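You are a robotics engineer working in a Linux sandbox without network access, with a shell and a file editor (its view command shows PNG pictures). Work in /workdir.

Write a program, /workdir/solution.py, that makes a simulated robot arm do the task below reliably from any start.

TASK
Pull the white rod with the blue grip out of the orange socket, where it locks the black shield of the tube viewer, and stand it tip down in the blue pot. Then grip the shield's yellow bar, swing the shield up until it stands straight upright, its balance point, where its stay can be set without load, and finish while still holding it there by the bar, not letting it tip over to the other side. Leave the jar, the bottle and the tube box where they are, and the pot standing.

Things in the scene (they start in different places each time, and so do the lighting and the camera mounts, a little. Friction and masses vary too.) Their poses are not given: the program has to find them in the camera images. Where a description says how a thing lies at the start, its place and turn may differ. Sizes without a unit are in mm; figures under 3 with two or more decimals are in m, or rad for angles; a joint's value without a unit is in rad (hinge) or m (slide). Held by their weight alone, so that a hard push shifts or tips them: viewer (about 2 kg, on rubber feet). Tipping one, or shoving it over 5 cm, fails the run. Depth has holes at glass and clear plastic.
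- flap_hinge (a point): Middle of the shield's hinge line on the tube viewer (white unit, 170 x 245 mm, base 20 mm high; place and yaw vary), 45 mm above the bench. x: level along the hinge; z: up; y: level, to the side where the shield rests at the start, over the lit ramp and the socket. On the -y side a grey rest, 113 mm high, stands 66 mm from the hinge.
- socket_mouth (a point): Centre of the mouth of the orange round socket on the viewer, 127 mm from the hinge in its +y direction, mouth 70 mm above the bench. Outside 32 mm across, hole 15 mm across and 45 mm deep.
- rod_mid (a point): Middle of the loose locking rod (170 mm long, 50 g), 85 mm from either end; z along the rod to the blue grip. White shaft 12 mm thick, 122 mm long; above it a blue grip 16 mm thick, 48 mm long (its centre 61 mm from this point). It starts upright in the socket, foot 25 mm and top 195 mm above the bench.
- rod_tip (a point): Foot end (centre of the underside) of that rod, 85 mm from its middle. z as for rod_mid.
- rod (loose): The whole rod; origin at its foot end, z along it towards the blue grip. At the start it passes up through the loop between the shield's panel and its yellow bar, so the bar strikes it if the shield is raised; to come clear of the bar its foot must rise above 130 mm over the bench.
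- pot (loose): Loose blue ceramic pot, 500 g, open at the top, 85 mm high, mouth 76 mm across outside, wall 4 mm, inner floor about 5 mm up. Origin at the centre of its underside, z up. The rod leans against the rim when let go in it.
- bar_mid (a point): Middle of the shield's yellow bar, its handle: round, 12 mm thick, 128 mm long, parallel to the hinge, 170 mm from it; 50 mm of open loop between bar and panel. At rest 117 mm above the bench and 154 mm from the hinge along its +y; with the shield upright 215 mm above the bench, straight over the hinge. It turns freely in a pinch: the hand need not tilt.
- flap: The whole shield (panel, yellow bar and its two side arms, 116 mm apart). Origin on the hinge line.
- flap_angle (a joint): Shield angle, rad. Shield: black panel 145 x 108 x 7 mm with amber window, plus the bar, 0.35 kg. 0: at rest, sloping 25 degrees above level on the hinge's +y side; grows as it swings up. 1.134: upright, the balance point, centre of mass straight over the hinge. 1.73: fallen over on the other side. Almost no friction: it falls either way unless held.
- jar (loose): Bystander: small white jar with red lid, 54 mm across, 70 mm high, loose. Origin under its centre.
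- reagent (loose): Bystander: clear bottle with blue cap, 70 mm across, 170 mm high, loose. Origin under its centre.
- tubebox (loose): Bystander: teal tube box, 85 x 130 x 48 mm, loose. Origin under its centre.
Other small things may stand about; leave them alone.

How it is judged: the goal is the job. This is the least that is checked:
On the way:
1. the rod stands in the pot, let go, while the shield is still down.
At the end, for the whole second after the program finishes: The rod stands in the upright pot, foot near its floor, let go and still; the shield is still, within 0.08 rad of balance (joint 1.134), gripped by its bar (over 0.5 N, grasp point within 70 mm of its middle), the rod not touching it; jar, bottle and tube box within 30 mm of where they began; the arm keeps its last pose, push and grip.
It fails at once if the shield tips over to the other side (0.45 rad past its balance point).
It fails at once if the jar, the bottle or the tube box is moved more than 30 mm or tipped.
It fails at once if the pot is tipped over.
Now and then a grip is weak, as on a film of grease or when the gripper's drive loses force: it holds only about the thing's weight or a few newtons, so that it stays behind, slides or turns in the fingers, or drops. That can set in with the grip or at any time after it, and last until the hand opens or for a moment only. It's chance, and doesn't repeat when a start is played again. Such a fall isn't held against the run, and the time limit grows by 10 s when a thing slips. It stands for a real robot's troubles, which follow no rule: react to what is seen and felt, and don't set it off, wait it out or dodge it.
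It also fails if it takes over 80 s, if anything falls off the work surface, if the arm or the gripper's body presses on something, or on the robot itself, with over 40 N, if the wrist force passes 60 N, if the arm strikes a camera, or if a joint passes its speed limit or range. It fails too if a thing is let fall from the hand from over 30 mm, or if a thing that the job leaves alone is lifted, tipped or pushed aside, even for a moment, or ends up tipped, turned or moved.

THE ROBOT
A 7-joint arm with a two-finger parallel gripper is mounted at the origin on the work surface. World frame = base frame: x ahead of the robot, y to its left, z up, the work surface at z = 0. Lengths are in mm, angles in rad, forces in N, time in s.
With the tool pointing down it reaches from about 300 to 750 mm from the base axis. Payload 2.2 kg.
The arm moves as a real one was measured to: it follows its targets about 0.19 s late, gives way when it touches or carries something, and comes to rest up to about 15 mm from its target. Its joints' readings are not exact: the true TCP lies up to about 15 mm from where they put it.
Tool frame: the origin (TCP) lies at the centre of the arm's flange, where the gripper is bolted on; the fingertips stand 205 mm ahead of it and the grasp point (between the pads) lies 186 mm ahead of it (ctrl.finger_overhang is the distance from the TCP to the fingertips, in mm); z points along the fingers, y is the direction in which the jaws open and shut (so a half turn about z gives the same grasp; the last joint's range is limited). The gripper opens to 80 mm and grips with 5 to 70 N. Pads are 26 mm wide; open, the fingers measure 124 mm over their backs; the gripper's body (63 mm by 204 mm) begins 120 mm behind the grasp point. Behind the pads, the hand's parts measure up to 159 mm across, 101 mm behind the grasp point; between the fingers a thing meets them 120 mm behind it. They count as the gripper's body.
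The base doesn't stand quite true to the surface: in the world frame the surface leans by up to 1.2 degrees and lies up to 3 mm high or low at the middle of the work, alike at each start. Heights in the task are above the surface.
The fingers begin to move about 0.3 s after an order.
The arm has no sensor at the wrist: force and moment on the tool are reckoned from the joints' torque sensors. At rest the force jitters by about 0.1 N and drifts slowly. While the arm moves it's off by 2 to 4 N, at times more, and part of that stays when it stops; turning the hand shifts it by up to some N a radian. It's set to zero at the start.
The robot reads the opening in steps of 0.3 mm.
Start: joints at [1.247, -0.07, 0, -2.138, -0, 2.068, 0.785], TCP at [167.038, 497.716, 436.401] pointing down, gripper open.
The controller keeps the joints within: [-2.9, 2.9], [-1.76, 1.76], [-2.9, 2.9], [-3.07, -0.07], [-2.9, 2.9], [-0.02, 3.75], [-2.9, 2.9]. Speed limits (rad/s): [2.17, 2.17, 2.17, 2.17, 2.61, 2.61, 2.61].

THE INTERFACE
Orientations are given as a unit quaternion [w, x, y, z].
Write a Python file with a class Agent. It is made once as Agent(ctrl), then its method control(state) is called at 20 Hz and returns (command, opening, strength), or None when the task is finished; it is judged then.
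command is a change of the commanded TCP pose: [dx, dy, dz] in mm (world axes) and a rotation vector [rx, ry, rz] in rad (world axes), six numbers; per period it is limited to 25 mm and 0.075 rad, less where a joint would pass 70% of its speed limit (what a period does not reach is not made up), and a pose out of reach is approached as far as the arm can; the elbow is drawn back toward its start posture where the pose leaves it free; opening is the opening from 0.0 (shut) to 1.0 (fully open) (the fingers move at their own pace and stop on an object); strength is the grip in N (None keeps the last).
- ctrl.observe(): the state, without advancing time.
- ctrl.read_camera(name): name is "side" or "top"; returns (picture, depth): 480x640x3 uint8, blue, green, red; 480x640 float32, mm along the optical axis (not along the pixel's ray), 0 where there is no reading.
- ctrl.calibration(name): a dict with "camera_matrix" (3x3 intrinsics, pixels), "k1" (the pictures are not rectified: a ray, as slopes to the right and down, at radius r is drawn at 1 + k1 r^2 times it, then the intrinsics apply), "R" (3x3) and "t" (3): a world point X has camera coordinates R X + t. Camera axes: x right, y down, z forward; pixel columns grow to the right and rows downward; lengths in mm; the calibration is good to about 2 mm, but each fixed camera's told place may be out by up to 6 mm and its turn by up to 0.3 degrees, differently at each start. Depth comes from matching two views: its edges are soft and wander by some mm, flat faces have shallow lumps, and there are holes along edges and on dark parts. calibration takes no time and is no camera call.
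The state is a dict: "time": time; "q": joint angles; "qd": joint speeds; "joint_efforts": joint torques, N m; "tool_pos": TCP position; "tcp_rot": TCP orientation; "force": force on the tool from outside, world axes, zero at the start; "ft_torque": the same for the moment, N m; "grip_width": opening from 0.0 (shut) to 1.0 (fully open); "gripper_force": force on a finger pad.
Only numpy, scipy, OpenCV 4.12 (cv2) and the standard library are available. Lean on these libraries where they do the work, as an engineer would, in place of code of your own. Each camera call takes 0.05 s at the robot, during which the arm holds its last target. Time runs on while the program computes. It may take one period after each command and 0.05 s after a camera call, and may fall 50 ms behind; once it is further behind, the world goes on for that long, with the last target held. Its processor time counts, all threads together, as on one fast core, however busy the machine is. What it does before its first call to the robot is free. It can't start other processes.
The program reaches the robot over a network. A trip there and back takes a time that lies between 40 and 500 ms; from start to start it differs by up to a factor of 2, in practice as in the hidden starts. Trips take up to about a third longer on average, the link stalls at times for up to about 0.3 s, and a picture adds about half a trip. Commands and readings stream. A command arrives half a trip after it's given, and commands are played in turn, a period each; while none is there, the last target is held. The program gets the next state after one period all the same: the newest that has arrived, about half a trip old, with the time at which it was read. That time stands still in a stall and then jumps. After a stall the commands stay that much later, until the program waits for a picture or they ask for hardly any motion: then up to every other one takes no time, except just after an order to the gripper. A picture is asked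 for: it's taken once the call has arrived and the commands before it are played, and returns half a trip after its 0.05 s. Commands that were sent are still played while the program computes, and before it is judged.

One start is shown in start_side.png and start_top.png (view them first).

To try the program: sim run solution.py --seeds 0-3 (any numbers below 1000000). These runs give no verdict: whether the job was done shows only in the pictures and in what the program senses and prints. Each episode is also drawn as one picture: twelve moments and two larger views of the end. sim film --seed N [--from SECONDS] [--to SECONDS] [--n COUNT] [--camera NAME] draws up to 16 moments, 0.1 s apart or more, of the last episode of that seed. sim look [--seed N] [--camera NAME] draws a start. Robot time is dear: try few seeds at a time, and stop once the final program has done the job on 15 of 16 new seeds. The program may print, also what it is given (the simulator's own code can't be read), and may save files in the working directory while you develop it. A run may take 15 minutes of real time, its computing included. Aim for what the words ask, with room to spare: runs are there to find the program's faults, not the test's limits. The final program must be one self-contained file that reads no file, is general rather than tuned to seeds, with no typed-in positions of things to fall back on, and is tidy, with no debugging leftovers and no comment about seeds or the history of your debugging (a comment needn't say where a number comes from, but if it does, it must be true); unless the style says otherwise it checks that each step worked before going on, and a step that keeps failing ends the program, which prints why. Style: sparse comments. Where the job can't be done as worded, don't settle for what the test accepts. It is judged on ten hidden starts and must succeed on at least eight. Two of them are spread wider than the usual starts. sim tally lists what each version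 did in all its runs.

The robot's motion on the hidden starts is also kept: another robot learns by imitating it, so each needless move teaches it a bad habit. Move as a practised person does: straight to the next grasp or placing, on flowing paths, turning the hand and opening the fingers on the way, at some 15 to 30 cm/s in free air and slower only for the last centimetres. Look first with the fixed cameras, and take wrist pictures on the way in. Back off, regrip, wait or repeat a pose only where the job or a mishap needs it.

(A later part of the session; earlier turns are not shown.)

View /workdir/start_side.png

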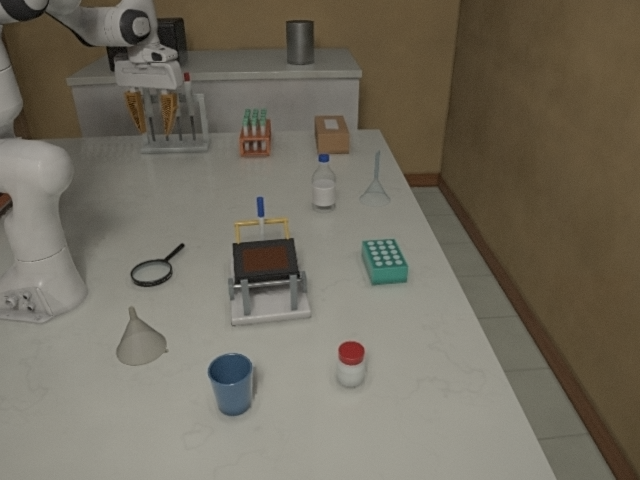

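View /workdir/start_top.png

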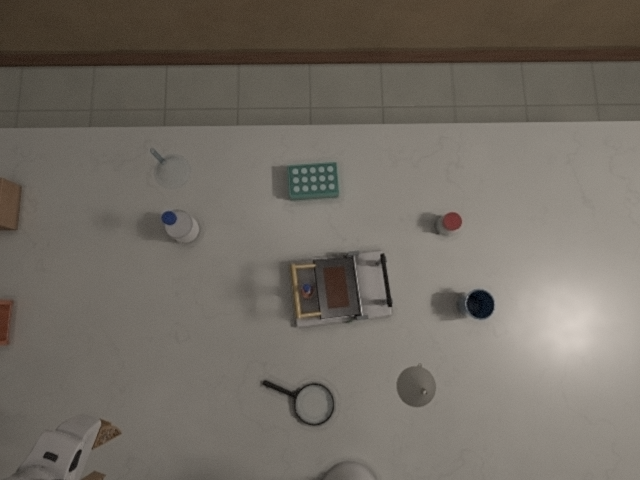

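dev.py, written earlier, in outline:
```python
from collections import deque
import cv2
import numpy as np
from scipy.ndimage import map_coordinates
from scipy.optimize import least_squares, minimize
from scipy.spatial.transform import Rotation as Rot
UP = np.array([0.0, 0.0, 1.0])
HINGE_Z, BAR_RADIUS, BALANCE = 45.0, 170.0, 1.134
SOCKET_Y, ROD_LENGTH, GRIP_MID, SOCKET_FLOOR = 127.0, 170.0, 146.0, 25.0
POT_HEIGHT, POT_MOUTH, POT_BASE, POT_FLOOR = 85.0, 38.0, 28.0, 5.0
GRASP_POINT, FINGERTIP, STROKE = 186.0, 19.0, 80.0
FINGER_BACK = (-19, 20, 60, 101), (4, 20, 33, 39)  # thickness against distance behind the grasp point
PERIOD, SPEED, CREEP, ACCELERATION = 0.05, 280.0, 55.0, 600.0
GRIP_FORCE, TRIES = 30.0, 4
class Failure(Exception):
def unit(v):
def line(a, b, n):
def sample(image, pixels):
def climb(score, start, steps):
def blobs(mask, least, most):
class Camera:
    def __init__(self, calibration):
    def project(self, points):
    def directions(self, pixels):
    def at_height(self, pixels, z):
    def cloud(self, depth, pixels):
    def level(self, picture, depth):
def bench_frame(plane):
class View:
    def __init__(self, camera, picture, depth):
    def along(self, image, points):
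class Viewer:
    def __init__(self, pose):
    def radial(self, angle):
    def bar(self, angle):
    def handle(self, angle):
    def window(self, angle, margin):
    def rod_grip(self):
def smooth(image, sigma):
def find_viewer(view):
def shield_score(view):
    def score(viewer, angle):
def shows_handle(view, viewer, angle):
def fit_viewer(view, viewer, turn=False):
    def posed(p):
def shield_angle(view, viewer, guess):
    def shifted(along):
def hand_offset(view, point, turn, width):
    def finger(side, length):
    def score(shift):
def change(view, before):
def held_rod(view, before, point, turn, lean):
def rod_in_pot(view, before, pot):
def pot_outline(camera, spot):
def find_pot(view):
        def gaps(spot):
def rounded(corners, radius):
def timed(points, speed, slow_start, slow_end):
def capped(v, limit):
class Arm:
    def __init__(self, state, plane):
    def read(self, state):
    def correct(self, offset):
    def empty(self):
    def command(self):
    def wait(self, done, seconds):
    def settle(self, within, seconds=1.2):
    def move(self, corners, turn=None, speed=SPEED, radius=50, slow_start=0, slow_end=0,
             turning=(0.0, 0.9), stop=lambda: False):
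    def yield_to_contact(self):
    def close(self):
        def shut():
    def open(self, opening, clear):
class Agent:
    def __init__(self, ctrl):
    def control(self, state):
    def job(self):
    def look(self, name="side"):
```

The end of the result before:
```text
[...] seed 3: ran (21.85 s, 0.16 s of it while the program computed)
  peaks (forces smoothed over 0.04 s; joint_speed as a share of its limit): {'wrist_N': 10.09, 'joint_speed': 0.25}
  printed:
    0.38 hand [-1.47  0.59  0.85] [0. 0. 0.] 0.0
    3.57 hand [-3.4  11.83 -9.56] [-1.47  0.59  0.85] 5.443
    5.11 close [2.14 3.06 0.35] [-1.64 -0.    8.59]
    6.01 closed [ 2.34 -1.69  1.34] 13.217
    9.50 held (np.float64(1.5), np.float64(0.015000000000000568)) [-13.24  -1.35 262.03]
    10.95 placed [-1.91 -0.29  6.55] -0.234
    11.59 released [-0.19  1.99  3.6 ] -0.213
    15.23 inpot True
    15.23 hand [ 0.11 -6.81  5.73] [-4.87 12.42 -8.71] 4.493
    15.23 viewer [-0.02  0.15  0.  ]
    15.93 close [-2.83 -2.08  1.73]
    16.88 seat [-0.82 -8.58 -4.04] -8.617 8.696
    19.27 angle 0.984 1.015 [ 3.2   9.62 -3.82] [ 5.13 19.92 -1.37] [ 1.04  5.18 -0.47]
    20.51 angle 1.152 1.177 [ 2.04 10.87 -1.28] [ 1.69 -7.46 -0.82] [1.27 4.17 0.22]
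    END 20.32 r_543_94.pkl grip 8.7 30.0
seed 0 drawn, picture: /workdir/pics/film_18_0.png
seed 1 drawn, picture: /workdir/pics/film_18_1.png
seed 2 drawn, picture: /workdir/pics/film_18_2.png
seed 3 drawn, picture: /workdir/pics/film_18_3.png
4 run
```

```bash
cd /workdir; cat > rec.py <<'E'
import pickle,sys,numpy as np
np.set_printoptions(precision=1,suppress=True,linewidth=200)
d=pickle.load(open('data/'+sys.argv[1],'rb'));a,b,k=map(float,sys.argv[2:5])
for r in d['rec'][::int(k)]:
    if a<=r[0]<=b: print('%.2f'%r[0],'goal',r[1:4],'err',r[4:7]-r[1:4],'trim',r[7:10],'F',r[10:13],r[13:16])
E
python3 rec.py r_543_94.pkl 2.8 21 3
cat > v7.py <<'E'
import pickle,sys
from dev import *
rows=[]
for f in sys.argv[1:]:
    d=pickle.load(open('data/'+f,'rb'));cam=Camera(d['cal']['side']);pl=cam.level(*d['pics'][1][1]);pl=(pl+Camera(d['cal']['top']).level(*d['pics'][0][1]))/2
    T=[]
    for k in(2,4,-1):
        n,p,st=d['pics'][k];a=Arm(st,pl);v=View(cam,*p);h=hand_offset(v,a.point,a.turn,a.width);g=a.point+h
        c=cam.project(g).round().astype(int)+[0,0]
        crop=lambda a:cv2.resize(a[c[1]-45:c[1]+35,c[0]-32:c[0]+32],None,fx=5,fy=5,interpolation=cv2.INTER_NEAREST)
        for t in crop(cv2.convertScaleAbs(p[0],alpha=1.3)),crop(cv2.cvtColor(np.clip(v.orange*255,0,255).astype('u1'),cv2.COLOR_GRAY2BGR)):
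            for s in(1,-1):
                H=cv2.convexHull(cam.project(g+np.array([[x,s*(a.width/2+k*np.interp(-z,*FINGER_BACK)),z] for z in(19,-20,-45) for x in(-13,13) for k in(0,1)])@a.turn.T).astype('f4'))[:,0]
                cv2.polylines(t,[((H-c+[32,45])*5+2).astype('i4')],True,(0,0,255))
            T.append(t)
    rows.append(np.hstack(T))
cv2.imwrite('a.png',np.vstack(rows))
E
python3 v7.py r_574_15.pkl r_534_23.pkl r_453_125.pkl r_543_94.pkl
```

View /workdir/a.png

```text
2.88 goal [555.8 220.9 179.3] err [-8.7 -9.7 51.5] trim [0.5 0.7 1. ] F [ 0.4 -4.9  0.1] [80.  0.  1.]
3.03 goal [555.8 220.9 172.2] err [-2.5 -8.3 31. ] trim [0.7 1.2 1. ] F [ 1.6 -2.7 -3.3] [80.  0.  1.]
3.18 goal [555.8 220.9 171. ] err [-1.  -5.8 10.5] trim [0.9 1.8 1. ] F [ 0.8 -2.9 -2.7] [80.  0.  1.]
3.33 goal [555.8 220.9 171. ] err [-0.2 -4.7  0.9] trim [0.9 2.8 1. ] F [-0.1 -3.8 -2.4] [80.  0.  1.]
3.67 goal [553.7 228.3 165. ] err [-1.1  1.1 -4.4] trim [1.  3.4 1.6] F [-0.7 -4.  -2.3] [80.   0.   0.6]
3.82 goal [555.5 221.8 170.3] err [-3.   7.9 -9.7] trim [1.1 3.9 2.1] F [-0.7 -3.7 -2.3] [80.   0.   0.6]
3.97 goal [555.8 220.9 171. ] err [ -2.6   7.  -10.5] trim [1.1 4.4 2.7] F [-0.7 -2.  -2.9] [80.   0.   0.6]
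4.12 goal [555.8 220.9 171. ] err [ 0.   2.2 -8.1] trim [0.8 5.  3.6] F [-1.1 -2.8 -1.9] [68.5  0.   0.6]
4.27 goal [555.8 220.9 171. ] err [ 1.6  0.3 -5.2] trim [0.3 5.4 4.8] F [-0.8 -2.5 -2.2] [53.6  0.   0.6]
4.41 goal [555.8 220.9 171. ] err [ 1.4  1.8 -4. ] trim [-0.1  5.1  6. ] F [-1.8 -3.1 -2. ] [48.3  0.   0.6]
4.57 goal [555.8 220.9 171. ] err [ 0.8  3.8 -3.4] trim [-0.4  4.1  7.1] F [-2.  -3.3 -1.5] [48.   0.   0.6]
4.72 goal [555.8 220.9 171. ] err [ 0.8  4.5 -2.5] trim [-0.6  2.8  7.9] F [-2.2 -2.8 -1.4] [48.   0.   0.6]
4.87 goal [555.8 220.9 171. ] err [ 1.2  4.2 -1.3] trim [-0.9  1.5  8.4] F [-2.2 -2.1 -1.1] [48.   0.   0.6]
5.02 goal [555.8 220.9 171. ] err [ 1.8  3.5 -0.2] trim [-1.4  0.3  8.6] F [-2.5 -2.2 -1.8] [48.   0.   0.6]
5.17 goal [555.8 220.9 171. ] err [2.3 2.8 0.6] trim [-2.1 -0.6  8.5] F [-1.9 -1.9 -2.2] [48.  0.  0.]
5.32 goal [555.8 220.9 171. ] err [2.6 2.3 1.1] trim [-2.9 -1.4  8.2] F [-1.8 -1.6 -2. ] [48.  0.  0.]
5.47 goal [555.8 220.9 171. ] err [2.8 2.1 1.4] trim [-3.8 -2.1  7.8] F [-1.7 -1.7 -2.2] [48.  0.  0.]
5.62 goal [555.8 220.9 171. ] err [2.9 1.9 1.4] trim [-4.7 -2.7  7.3] F [-1.4 -1.6 -2.4] [41.  0.  0.]
5.77 goal [555.8 220.9 171. ] err [2.9 1.9 1.4] trim [-5.7 -3.3  6.8] F [-1.3 -1.6 -2.1] [26.8  0.1  0. ]
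5.92 goal [555.8 220.9 171. ] err [2.5 0.8 1.2] trim [-6.  -3.5  6.7] F [-2.1 -4.2 -0.4] [13.6 29.8  0. ]
6.07 goal [558.1 219.2 175.3] err [-0.4 -0.1 -2.9] trim [-8.3 -1.8  5.4] F [-0.6 -1.3 -2. ] [13.2 29.9  0. ]
6.22 goal [558.1 219.2 184.3] err [ -0.8   0.3 -12. ] trim [-8.3 -1.8  5.4] F [ 0.  -1.6 -2.1] [13.2 29.9  0. ]
6.37 goal [558.1 219.2 204.2] err [ -0.7   0.2 -31.2] trim [-8.3 -1.8  5.4] F [-0.1 -1.7 -3.2] [13.2 29.9  0. ]
6.52 goal [558.1 219.2 237.4] err [ -1.3  -0.1 -59.8] trim [-8.3 -1.8  5.4] F [ 0.4 -1.7 -3.3] [13.2 29.9  0. ]
6.67 goal [558.1 219.1 276.6] err [ -2.6  -0.3 -84.2] trim [-8.3 -1.8  5.4] F [ 1.  -1.5 -2.3] [13.2 29.9  0. ]
6.82 goal [558.7 211.  304.3] err [ -4.    7.8 -81.7] trim [-8.3 -1.8  5.4] F [-0.8 -2.4 -3.4] [13.2 29.9  0. ]
6.97 goal [560.4 188.9 318.9] err [ -8.5  31.4 -55.5] trim [-8.3 -1.8  5.4] F [-2.  -1.3 -3.4] [13.2 29.9  0. ]
7.12 goal [563.  154.2 320.3] err [-12.3  61.6 -21.9] trim [-8.3 -1.8  5.4] F [-0.6 -3.5 -2.1] [13.2 29.9  0. ]
7.27 goal [566.  112.6 319. ] err [-13.7  85.7  -1.9] trim [-8.3 -1.8  5.4] F [-0.4 -1.9 -1.6] [13.2 29.9  0. ]
7.41 goal [569.1  70.9 317.6] err [-10.7  96.9   4.3] trim [-8.3 -1.8  5.4] F [-1.2 -0.8 -2.9] [13.2 29.9  0. ]
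7.57 goal [572.2  29.3 316.3] err [-5.9 95.6  4.3] trim [-8.3 -1.8  5.4] F [ 1.3 -4.  -3.1] [13.2 29.9  0. ]
7.71 goal [575.3 -12.4 315. ] err [ -6.4 104.8   3.4] trim [-8.3 -1.8  5.4] F [ 0.8 -0.9 -1.9] [13.2 29.9  0. ]
7.86 goal [578.4 -54.  313.7] err [ -7.7 107.9   3.5] trim [-8.3 -1.8  5.4] F [ 0.3 -1.4 -3.2] [13.2 29.9  0. ]
8.02 goal [581.5 -95.7 312.4] err [ -9.3 103.8   4.1] trim [-8.3 -1.8  5.4] F [ 0.3 -1.8 -2.1] [13.2 29.9  0. ]
8.17 goal [ 584.6 -137.3  311.1] err [-13.9 102.1   4.8] trim [-8.3 -1.8  5.4] F [ 0.  -3.  -4.1] [13.2 29.9  0. ]
8.32 goal [ 587.7 -179.   309.7] err [-21.2 102.2   5.2] trim [-8.3 -1.8  5.4] F [-0.2 -2.8 -2.8] [13.2 29.9  0. ]
8.47 goal [ 590.6 -217.9  307.6] err [-25.9  99.8   6.7] trim [-8.3 -1.8  5.4] F [-1.3 -1.9 -3.5] [13.2 29.9  0. ]
8.62 goal [ 592.5 -244.1  295.2] err [-26.4  83.3  18.2] trim [-8.3 -1.8  5.4] F [-0.  -0.7 -4.1] [13.2 29.9  0. ]
8.77 goal [ 593.3 -253.9  274.2] err [-23.9  52.   37.4] trim [-8.3 -1.8  5.4] F [-0.4 -0.6 -2.8] [13.2 29.9  0. ]
8.91 goal [ 593.3 -254.6  263.6] err [-21.8  20.9  42.2] trim [-8.3 -1.8  5.4] F [-1.1 -1.7 -1.7] [13.2 29.9  0. ]
9.07 goal [ 593.3 -254.6  262.3] err [-21.4   0.3  26.3] trim [-7.9 -1.8  5.3] F [-0.4 -1.5 -3. ] [13.2 29.9  0. ]
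9.22 goal [ 593.3 -254.6  262.3] err [-17.9  -5.1   8.6] trim [-7.  -1.5  5.3] F [-1.5 -2.5 -2.6] [13.2 29.9  0. ]
9.60 goal [ 593.  -254.6  255.9] err [-12.6  -1.3   6. ] trim [-4.8 -1.3  5.2] F [-1.8 -2.1 -2.5] [13.2 29.9  0. ]
9.75 goal [ 592.3 -254.5  236.5] err [-11.9  -1.6  25.3] trim [-2.9 -1.1  5.1] F [-1.7 -2.2 -2.3] [13.2 29.9  0. ]
9.90 goal [ 591.9 -254.5  205.8] err [-9.8 -1.1 54.7] trim [-1.8 -1.   5. ] F [-2.  -2.  -1.5] [13.2 29.9  0. ]
10.05 goal [ 591.8 -254.5  182.8] err [-6.6 -1.1 66.2] trim [-1.1 -0.9  5. ] F [-1.2 -1.  -0.4] [13.2 29.9  0. ]
10.20 goal [ 591.8 -254.5  172. ] err [-4.5 -1.5 49.3] trim [-0.7 -0.8  4.9] F [-0.3 -2.6 -1.8] [13.2 29.9  0. ]
10.35 goal [ 591.8 -254.5  163.9] err [-3.7 -1.8 27.3] trim [-0.4 -0.7  4.9] F [-1.  -3.4 -4. ] [13.2 29.9  0. ]
10.49 goal [ 591.8 -254.5  155.8] err [-3.4 -1.9 18.7] trim [ 0.  -0.4  4.9] F [-2.5 -2.2 -3.2] [13.2 29.9  0. ]
10.65 goal [ 591.8 -254.5  150.4] err [-2.7 -1.7 17. ] trim [ 0.7 -0.1  4.9] F [-1.8 -1.6 -3.3] [13.2 29.9  0. ]
10.80 goal [ 591.8 -254.5  150.4] err [-2.2 -1.2 12.1] trim [1.2 0.3 4.9] F [-1.2 -2.2 -2.7] [13.2 29.9  0. ]
10.95 goal [ 591.8 -254.5  150.4] err [-1.9 -0.3  6.5] trim [1.6 0.4 4.9] F [-1.5 -1.6 -2.6] [13.2 29.9  0.6]
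11.10 goal [ 591.8 -254.5  150.4] err [-1.3  0.6  4.2] trim [1.6 0.4 4.9] F [-0.8 -2.  -2.7] [13.2 29.9  0.6]
11.25 goal [ 591.8 -254.5  150.4] err [-0.8  1.3  4. ] trim [1.6 0.4 4.9] F [-1.1 -2.1 -2.5] [13.2 29.9  0.6]
11.40 goal [ 591.8 -254.5  150.4] err [-0.6  1.7  3.8] trim [1.6 0.4 4.9] F [-1.2 -2.2 -2.7] [16.   0.2  0.6]
11.55 goal [ 591.8 -254.5  150.4] err [-0.3  1.9  3.6] trim [1.6 0.4 4.9] F [-1.3 -2.2 -2.6] [29.6  0.   0.6]
11.70 goal [ 591.8 -254.5  157. ] err [-0.   2.2 -3.2] trim [ 1.6 -0.3  4.6] F [-1.6 -2.1 -2.8] [44.5  0.   0.6]
11.85 goal [ 591.8 -254.5  176.8] err [  0.1   2.6 -23.1] trim [ 1.6 -0.8  4.7] F [-1.6 -2.1 -2.8] [49.4  0.   0.6]
12.00 goal [ 591.8 -253.4  208.4] err [  0.8   1.2 -53.8] trim [ 1.5 -1.2  4.7] F [-1.8 -1.8 -4.1] [49.7  0.   0.6]
12.15 goal [ 590.9 -241.2  232.2] err [  5.3 -12.5 -66.1] trim [ 1.3 -1.3  4.7] F [-0.7 -1.7 -5.8] [49.7  0.   0.6]
12.30 goal [ 589.2 -215.3  241.2] err [  8.9 -37.5 -47.5] trim [ 0.9 -1.4  4.7] F [-0.2 -3.  -3.9] [49.7  0.   0.6]
12.45 goal [ 586.6 -176.8  238.8] err [ 12.  -67.4 -14.5] trim [ 0.5 -1.5  4.7] F [-0.6 -3.6 -1.6] [49.7  0.   0.6]
12.59 goal [ 583.9 -135.5  235.5] err [ 16.1 -89.6   6.1] trim [ 0.1 -1.6  4.7] F [ 0.2 -2.1 -2.5] [49.7  0.   0.6]
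12.75 goal [581.1 -94.1 232.2] err [ 19.2 -93.3  10.7] trim [-0.2 -1.6  4.6] F [-0.7 -3.9 -2.5] [49.7  0.   0.6]
12.90 goal [578.4 -52.8 228.9] err [ 18.4 -89.2   8.3] trim [-0.4 -1.6  4.6] F [-1.2 -1.5 -3.4] [49.7  0.   0.6]
13.05 goal [575.6 -11.4 225.6] err [ 17.6 -86.2   7.1] trim [-0.6 -1.6  4.6] F [-0.6 -1.4 -3.8] [49.7  0.   0.6]
13.20 goal [572.8  29.9 222.4] err [ 15.6 -85.3   7.4] trim [-0.9 -1.6  4.6] F [ 0.2 -2.6 -2.4] [49.7  0.   0.6]
13.35 goal [570.1  71.3 219.1] err [ 13.4 -85.1   7.9] trim [-1.1 -1.6  4.5] F [-0.5 -2.3 -4.5] [49.7  0.   0.6]
13.50 goal [567.3 112.6 215.8] err [ 11.1 -84.9   8.2] trim [-1.3 -1.7  4.5] F [ 0.5 -2.2 -2. ] [49.7  0.   0.6]
13.65 goal [564.6 154.  212.5] err [  8.8 -84.8   8.2] trim [-1.5 -1.7  4.5] F [ 1.8 -1.4 -2.6] [49.7  0.   0.6]
13.80 goal [561.8 195.1 209.2] err [  5.4 -85.2   9.6] trim [-1.5 -1.7  4.4] F [-1.1 -2.  -0.6] [49.7  0.   0.6]
13.94 goal [559.7 226.5 200.7] err [  0.7 -79.1  17.7] trim [-1.4 -1.7  4.2] F [-0.3 -1.3 -1.3] [49.7  0.   0.6]
14.10 goal [558.6 243.9 179.3] err [ -6.9 -55.9  35.3] trim [-1.1 -1.7  4.1] F [-0.6 -0.9 -2.4] [49.7  0.   0.6]
14.25 goal [558.3 247.8 149.6] err [-12.  -27.5  57.7] trim [-0.7 -1.7  4. ] F [-0.6 -0.9 -1.6] [49.7  0.   0.6]
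14.40 goal [558.3 247.8 131. ] err [-12.8  -7.8  59.3] trim [-0.1 -1.7  3.9] F [-0.2 -2.7 -1.9] [49.7  0.   0.6]
14.55 goal [558.3 247.8 122.2] err [-9.1 -0.3 41.7] trim [ 0.4 -1.7  3.8] F [-2.2 -0.9 -2.5] [49.7  0.   0.6]
14.70 goal [558.3 247.8 115.1] err [-5.5 -1.4 23.4] trim [ 0.9 -1.7  3.9] F [-2.5 -0.4 -3.7] [49.7  0.   0.6]
14.85 goal [558.3 247.8 113.9] err [-3.3 -2.5 10.9] trim [ 1.5 -1.3  3.9] F [-1.7 -2.4 -2.7] [49.7  0.   0.6]
15.00 goal [558.3 247.8 113.9] err [-2.2 -2.1  5.4] trim [ 2.1 -0.8  3.9] F [-2.4 -2.1 -3.1] [49.7  0.   0.6]
15.33 goal [558.3 245.6 115.8] err [-1.7 -6.1  7.6] trim [ 2.6 -0.3  3.6] F [-2.4 -2.7 -2.6] [49.7  0.   0.6]
15.48 goal [558.3 247.8 113.9] err [-1.6 -8.2  9.4] trim [3.1 0.1 2.5] F [-2.3 -2.9 -2.6] [49.7  0.   0.6]
15.63 goal [558.3 247.8 113.9] err [-1.7 -6.2  8. ] trim [3.6 0.2 1.7] F [-1.5 -2.7 -1.7] [49.7  0.   0.6]
15.78 goal [558.3 247.8 113.9] err [-2.7 -2.8  4.3] trim [4.2 0.1 1.2] F [ 0.5 -2.7 -1.9] [49.7  0.   0.6]
15.93 goal [558.3 247.8 113.9] err [-2.8 -2.1  1.7] trim [5.  0.6 0.6] F [ 0.3 -3.  -1.1] [49.7  0.   0. ]
16.08 goal [558.3 247.8 113.9] err [-2.2 -3.2  1. ] trim [5.7 1.4 0.2] F [ 0.3 -3.1 -2.1] [49.7  0.   0. ]
16.23 goal [558.3 247.8 113.9] err [-1.7 -3.9  0.7] trim [ 6.3  2.6 -0. ] F [-0.  -3.2 -1.2] [49.7  0.   0. ]
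16.38 goal [558.3 247.8 113.9] err [-1.6 -3.8  0.3] trim [ 6.8  3.9 -0.2] F [-0.1 -3.3 -1.2] [47.  0.  0.]
16.53 goal [558.3 247.8 113.9] err [-1.6 -3.1 -0.2] trim [ 7.3  4.9 -0.1] F [-0.5 -3.3 -1.3] [33.  0.  0.]
16.68 goal [558.3 247.8 113.9] err [-0.9 -4.2 -0.5] trim [ 7.4  5.2 -0.1] F [-4.2 -7.9 -0. ] [18.4  2.7  0. ]
16.83 goal [558.3 247.8 113.9] err [-0.8 -8.5 -1. ] trim [ 7.4  5.2 -0.1] F [-5.5 -9.9  2.7] [ 8.7 30.   0. ]
16.98 goal [557.3 236.8 117.9] err [ 0.2  2.5 -5. ] trim [ 8.2 13.8  0.9] F [-6.7 -8.5  3.7] [ 8.7 30.   0. ]
17.12 goal [556.6 230.  130. ] err [  0.9   9.2 -17.1] trim [ 8.2 13.8  0.9] F [-6.7 -8.1  3.1] [ 8.7 30.   0. ]
17.28 goal [555.4 216.5 149. ] err [  2.2  22.6 -35.9] trim [ 8.2 13.8  0.9] F [-5.6 -5.6 -1.8] [ 8.7 30.   0. ]
17.43 goal [553.8 200.2 166.2] err [  3.8  37.9 -51.5] trim [ 8.2 13.8  0.9] F [-5.7 -2.  -5.2] [ 8.7 30.   0. ]
17.58 goal [552.1 181.7 181. ] err [  4.9  50.3 -54.8] trim [ 8.2 13.8  0.9] F [-5.1 -1.2 -6.1] [ 8.7 30.   0. ]
17.73 goal [550.2 161.4 193.1] err [  7.7  57.8 -47.9] trim [ 8.2 13.8  0.9] F [-4.4 -0.8 -6. ] [ 8.7 30.   0. ]
17.88 goal [548.2 139.5 202.2] err [ 11.   62.9 -38.6] trim [ 8.2 13.8  0.9] F [-4.3  1.2 -5.8] [ 8.7 30.   0. ]
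18.03 goal [546.  116.6 208.1] err [ 12.1  68.  -29.4] trim [ 8.2 13.8  0.9] F [-6.   0.6 -3.7] [ 8.7 30.   0. ]
18.18 goal [544.3  97.7 210.5] err [ 11.6  68.1 -19.4] trim [ 8.2 13.8  0.9] F [-4.5  0.2 -1. ] [ 8.7 30.   0. ]
18.33 goal [543.4  88.8 210.9] err [  9.9  55.9 -10.2] trim [ 8.2 13.8  0.9] F [-3.9  0.4  0.8] [ 8.7 30.   0. ]
18.48 goal [543.2  85.9 211. ] err [ 7.5 37.8 -4.4] trim [ 8.2 13.8  0.9] F [-4.9 -1.2 -0.3] [ 8.7 30.   0. ]
18.63 goal [543.2  85.9 211. ] err [ 5.7 24.6 -2.2] trim [ 8.2 13.8  0.9] F [-3.6 -0.4  0.1] [ 8.7 30.   0. ]
18.78 goal [543.2  85.9 211. ] err [ 5.1 20.1 -1.4] trim [ 8.2 13.8  0.9] F [-3.3  0.4 -1.4] [ 8.7 30.   0. ]
18.93 goal [543.2  85.9 211. ] err [ 5.1 19.9 -1.4] trim [ 8.2 13.8  0.9] F [-3.1  0.9 -0.7] [ 8.7 30.   0. ]
19.08 goal [543.   84.7 211. ] err [ 5.2 21.1 -1.4] trim [ 8.2 13.8  0.9] F [-3.1  1.  -0.7] [ 8.7 30.   0. ]
19.43 goal [542.2  75.8 211. ] err [ 6.1 30.  -1.4] trim [ 8.2 13.8  0.9] F [-3.1  0.9 -0.6] [ 8.7 30.   0. ]
19.57 goal [541.   63.1 211. ] err [ 7.3 42.4 -1.4] trim [ 8.2 13.8  0.9] F [-3.6  1.3  0. ] [ 8.7 30.   0. ]
19.73 goal [540.8  60.5 211. ] err [ 7.  40.1 -1. ] trim [ 8.2 13.8  0.9] F [-4.7  2.   2. ] [ 8.7 30.   0. ]
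19.88 goal [540.8  60.5 211. ] err [ 5.4 27.8 -0.6] trim [ 8.2 13.8  0.9] F [-3.5  1.4  2.6] [ 8.7 30.   0. ]
20.02 goal [540.8  60.5 211. ] err [ 4.2 19.  -0.8] trim [ 8.2 13.8  0.9] F [-4.3  2.   2.5] [ 8.7 30.   0. ]
20.18 goal [540.8  60.5 211. ] err [ 4.1 17.9 -0.8] trim [ 8.2 13.8  0.9] F [-4.   2.4  1.7] [ 8.7 30.   0. ]
20.32 goal [540.8  60.5 211. ] err [ 4.1 17.9 -0.8] trim [ 8.2 13.8  0.9] F [-4.3  2.2  1.8] [ 8.7 30.   0. ]
```

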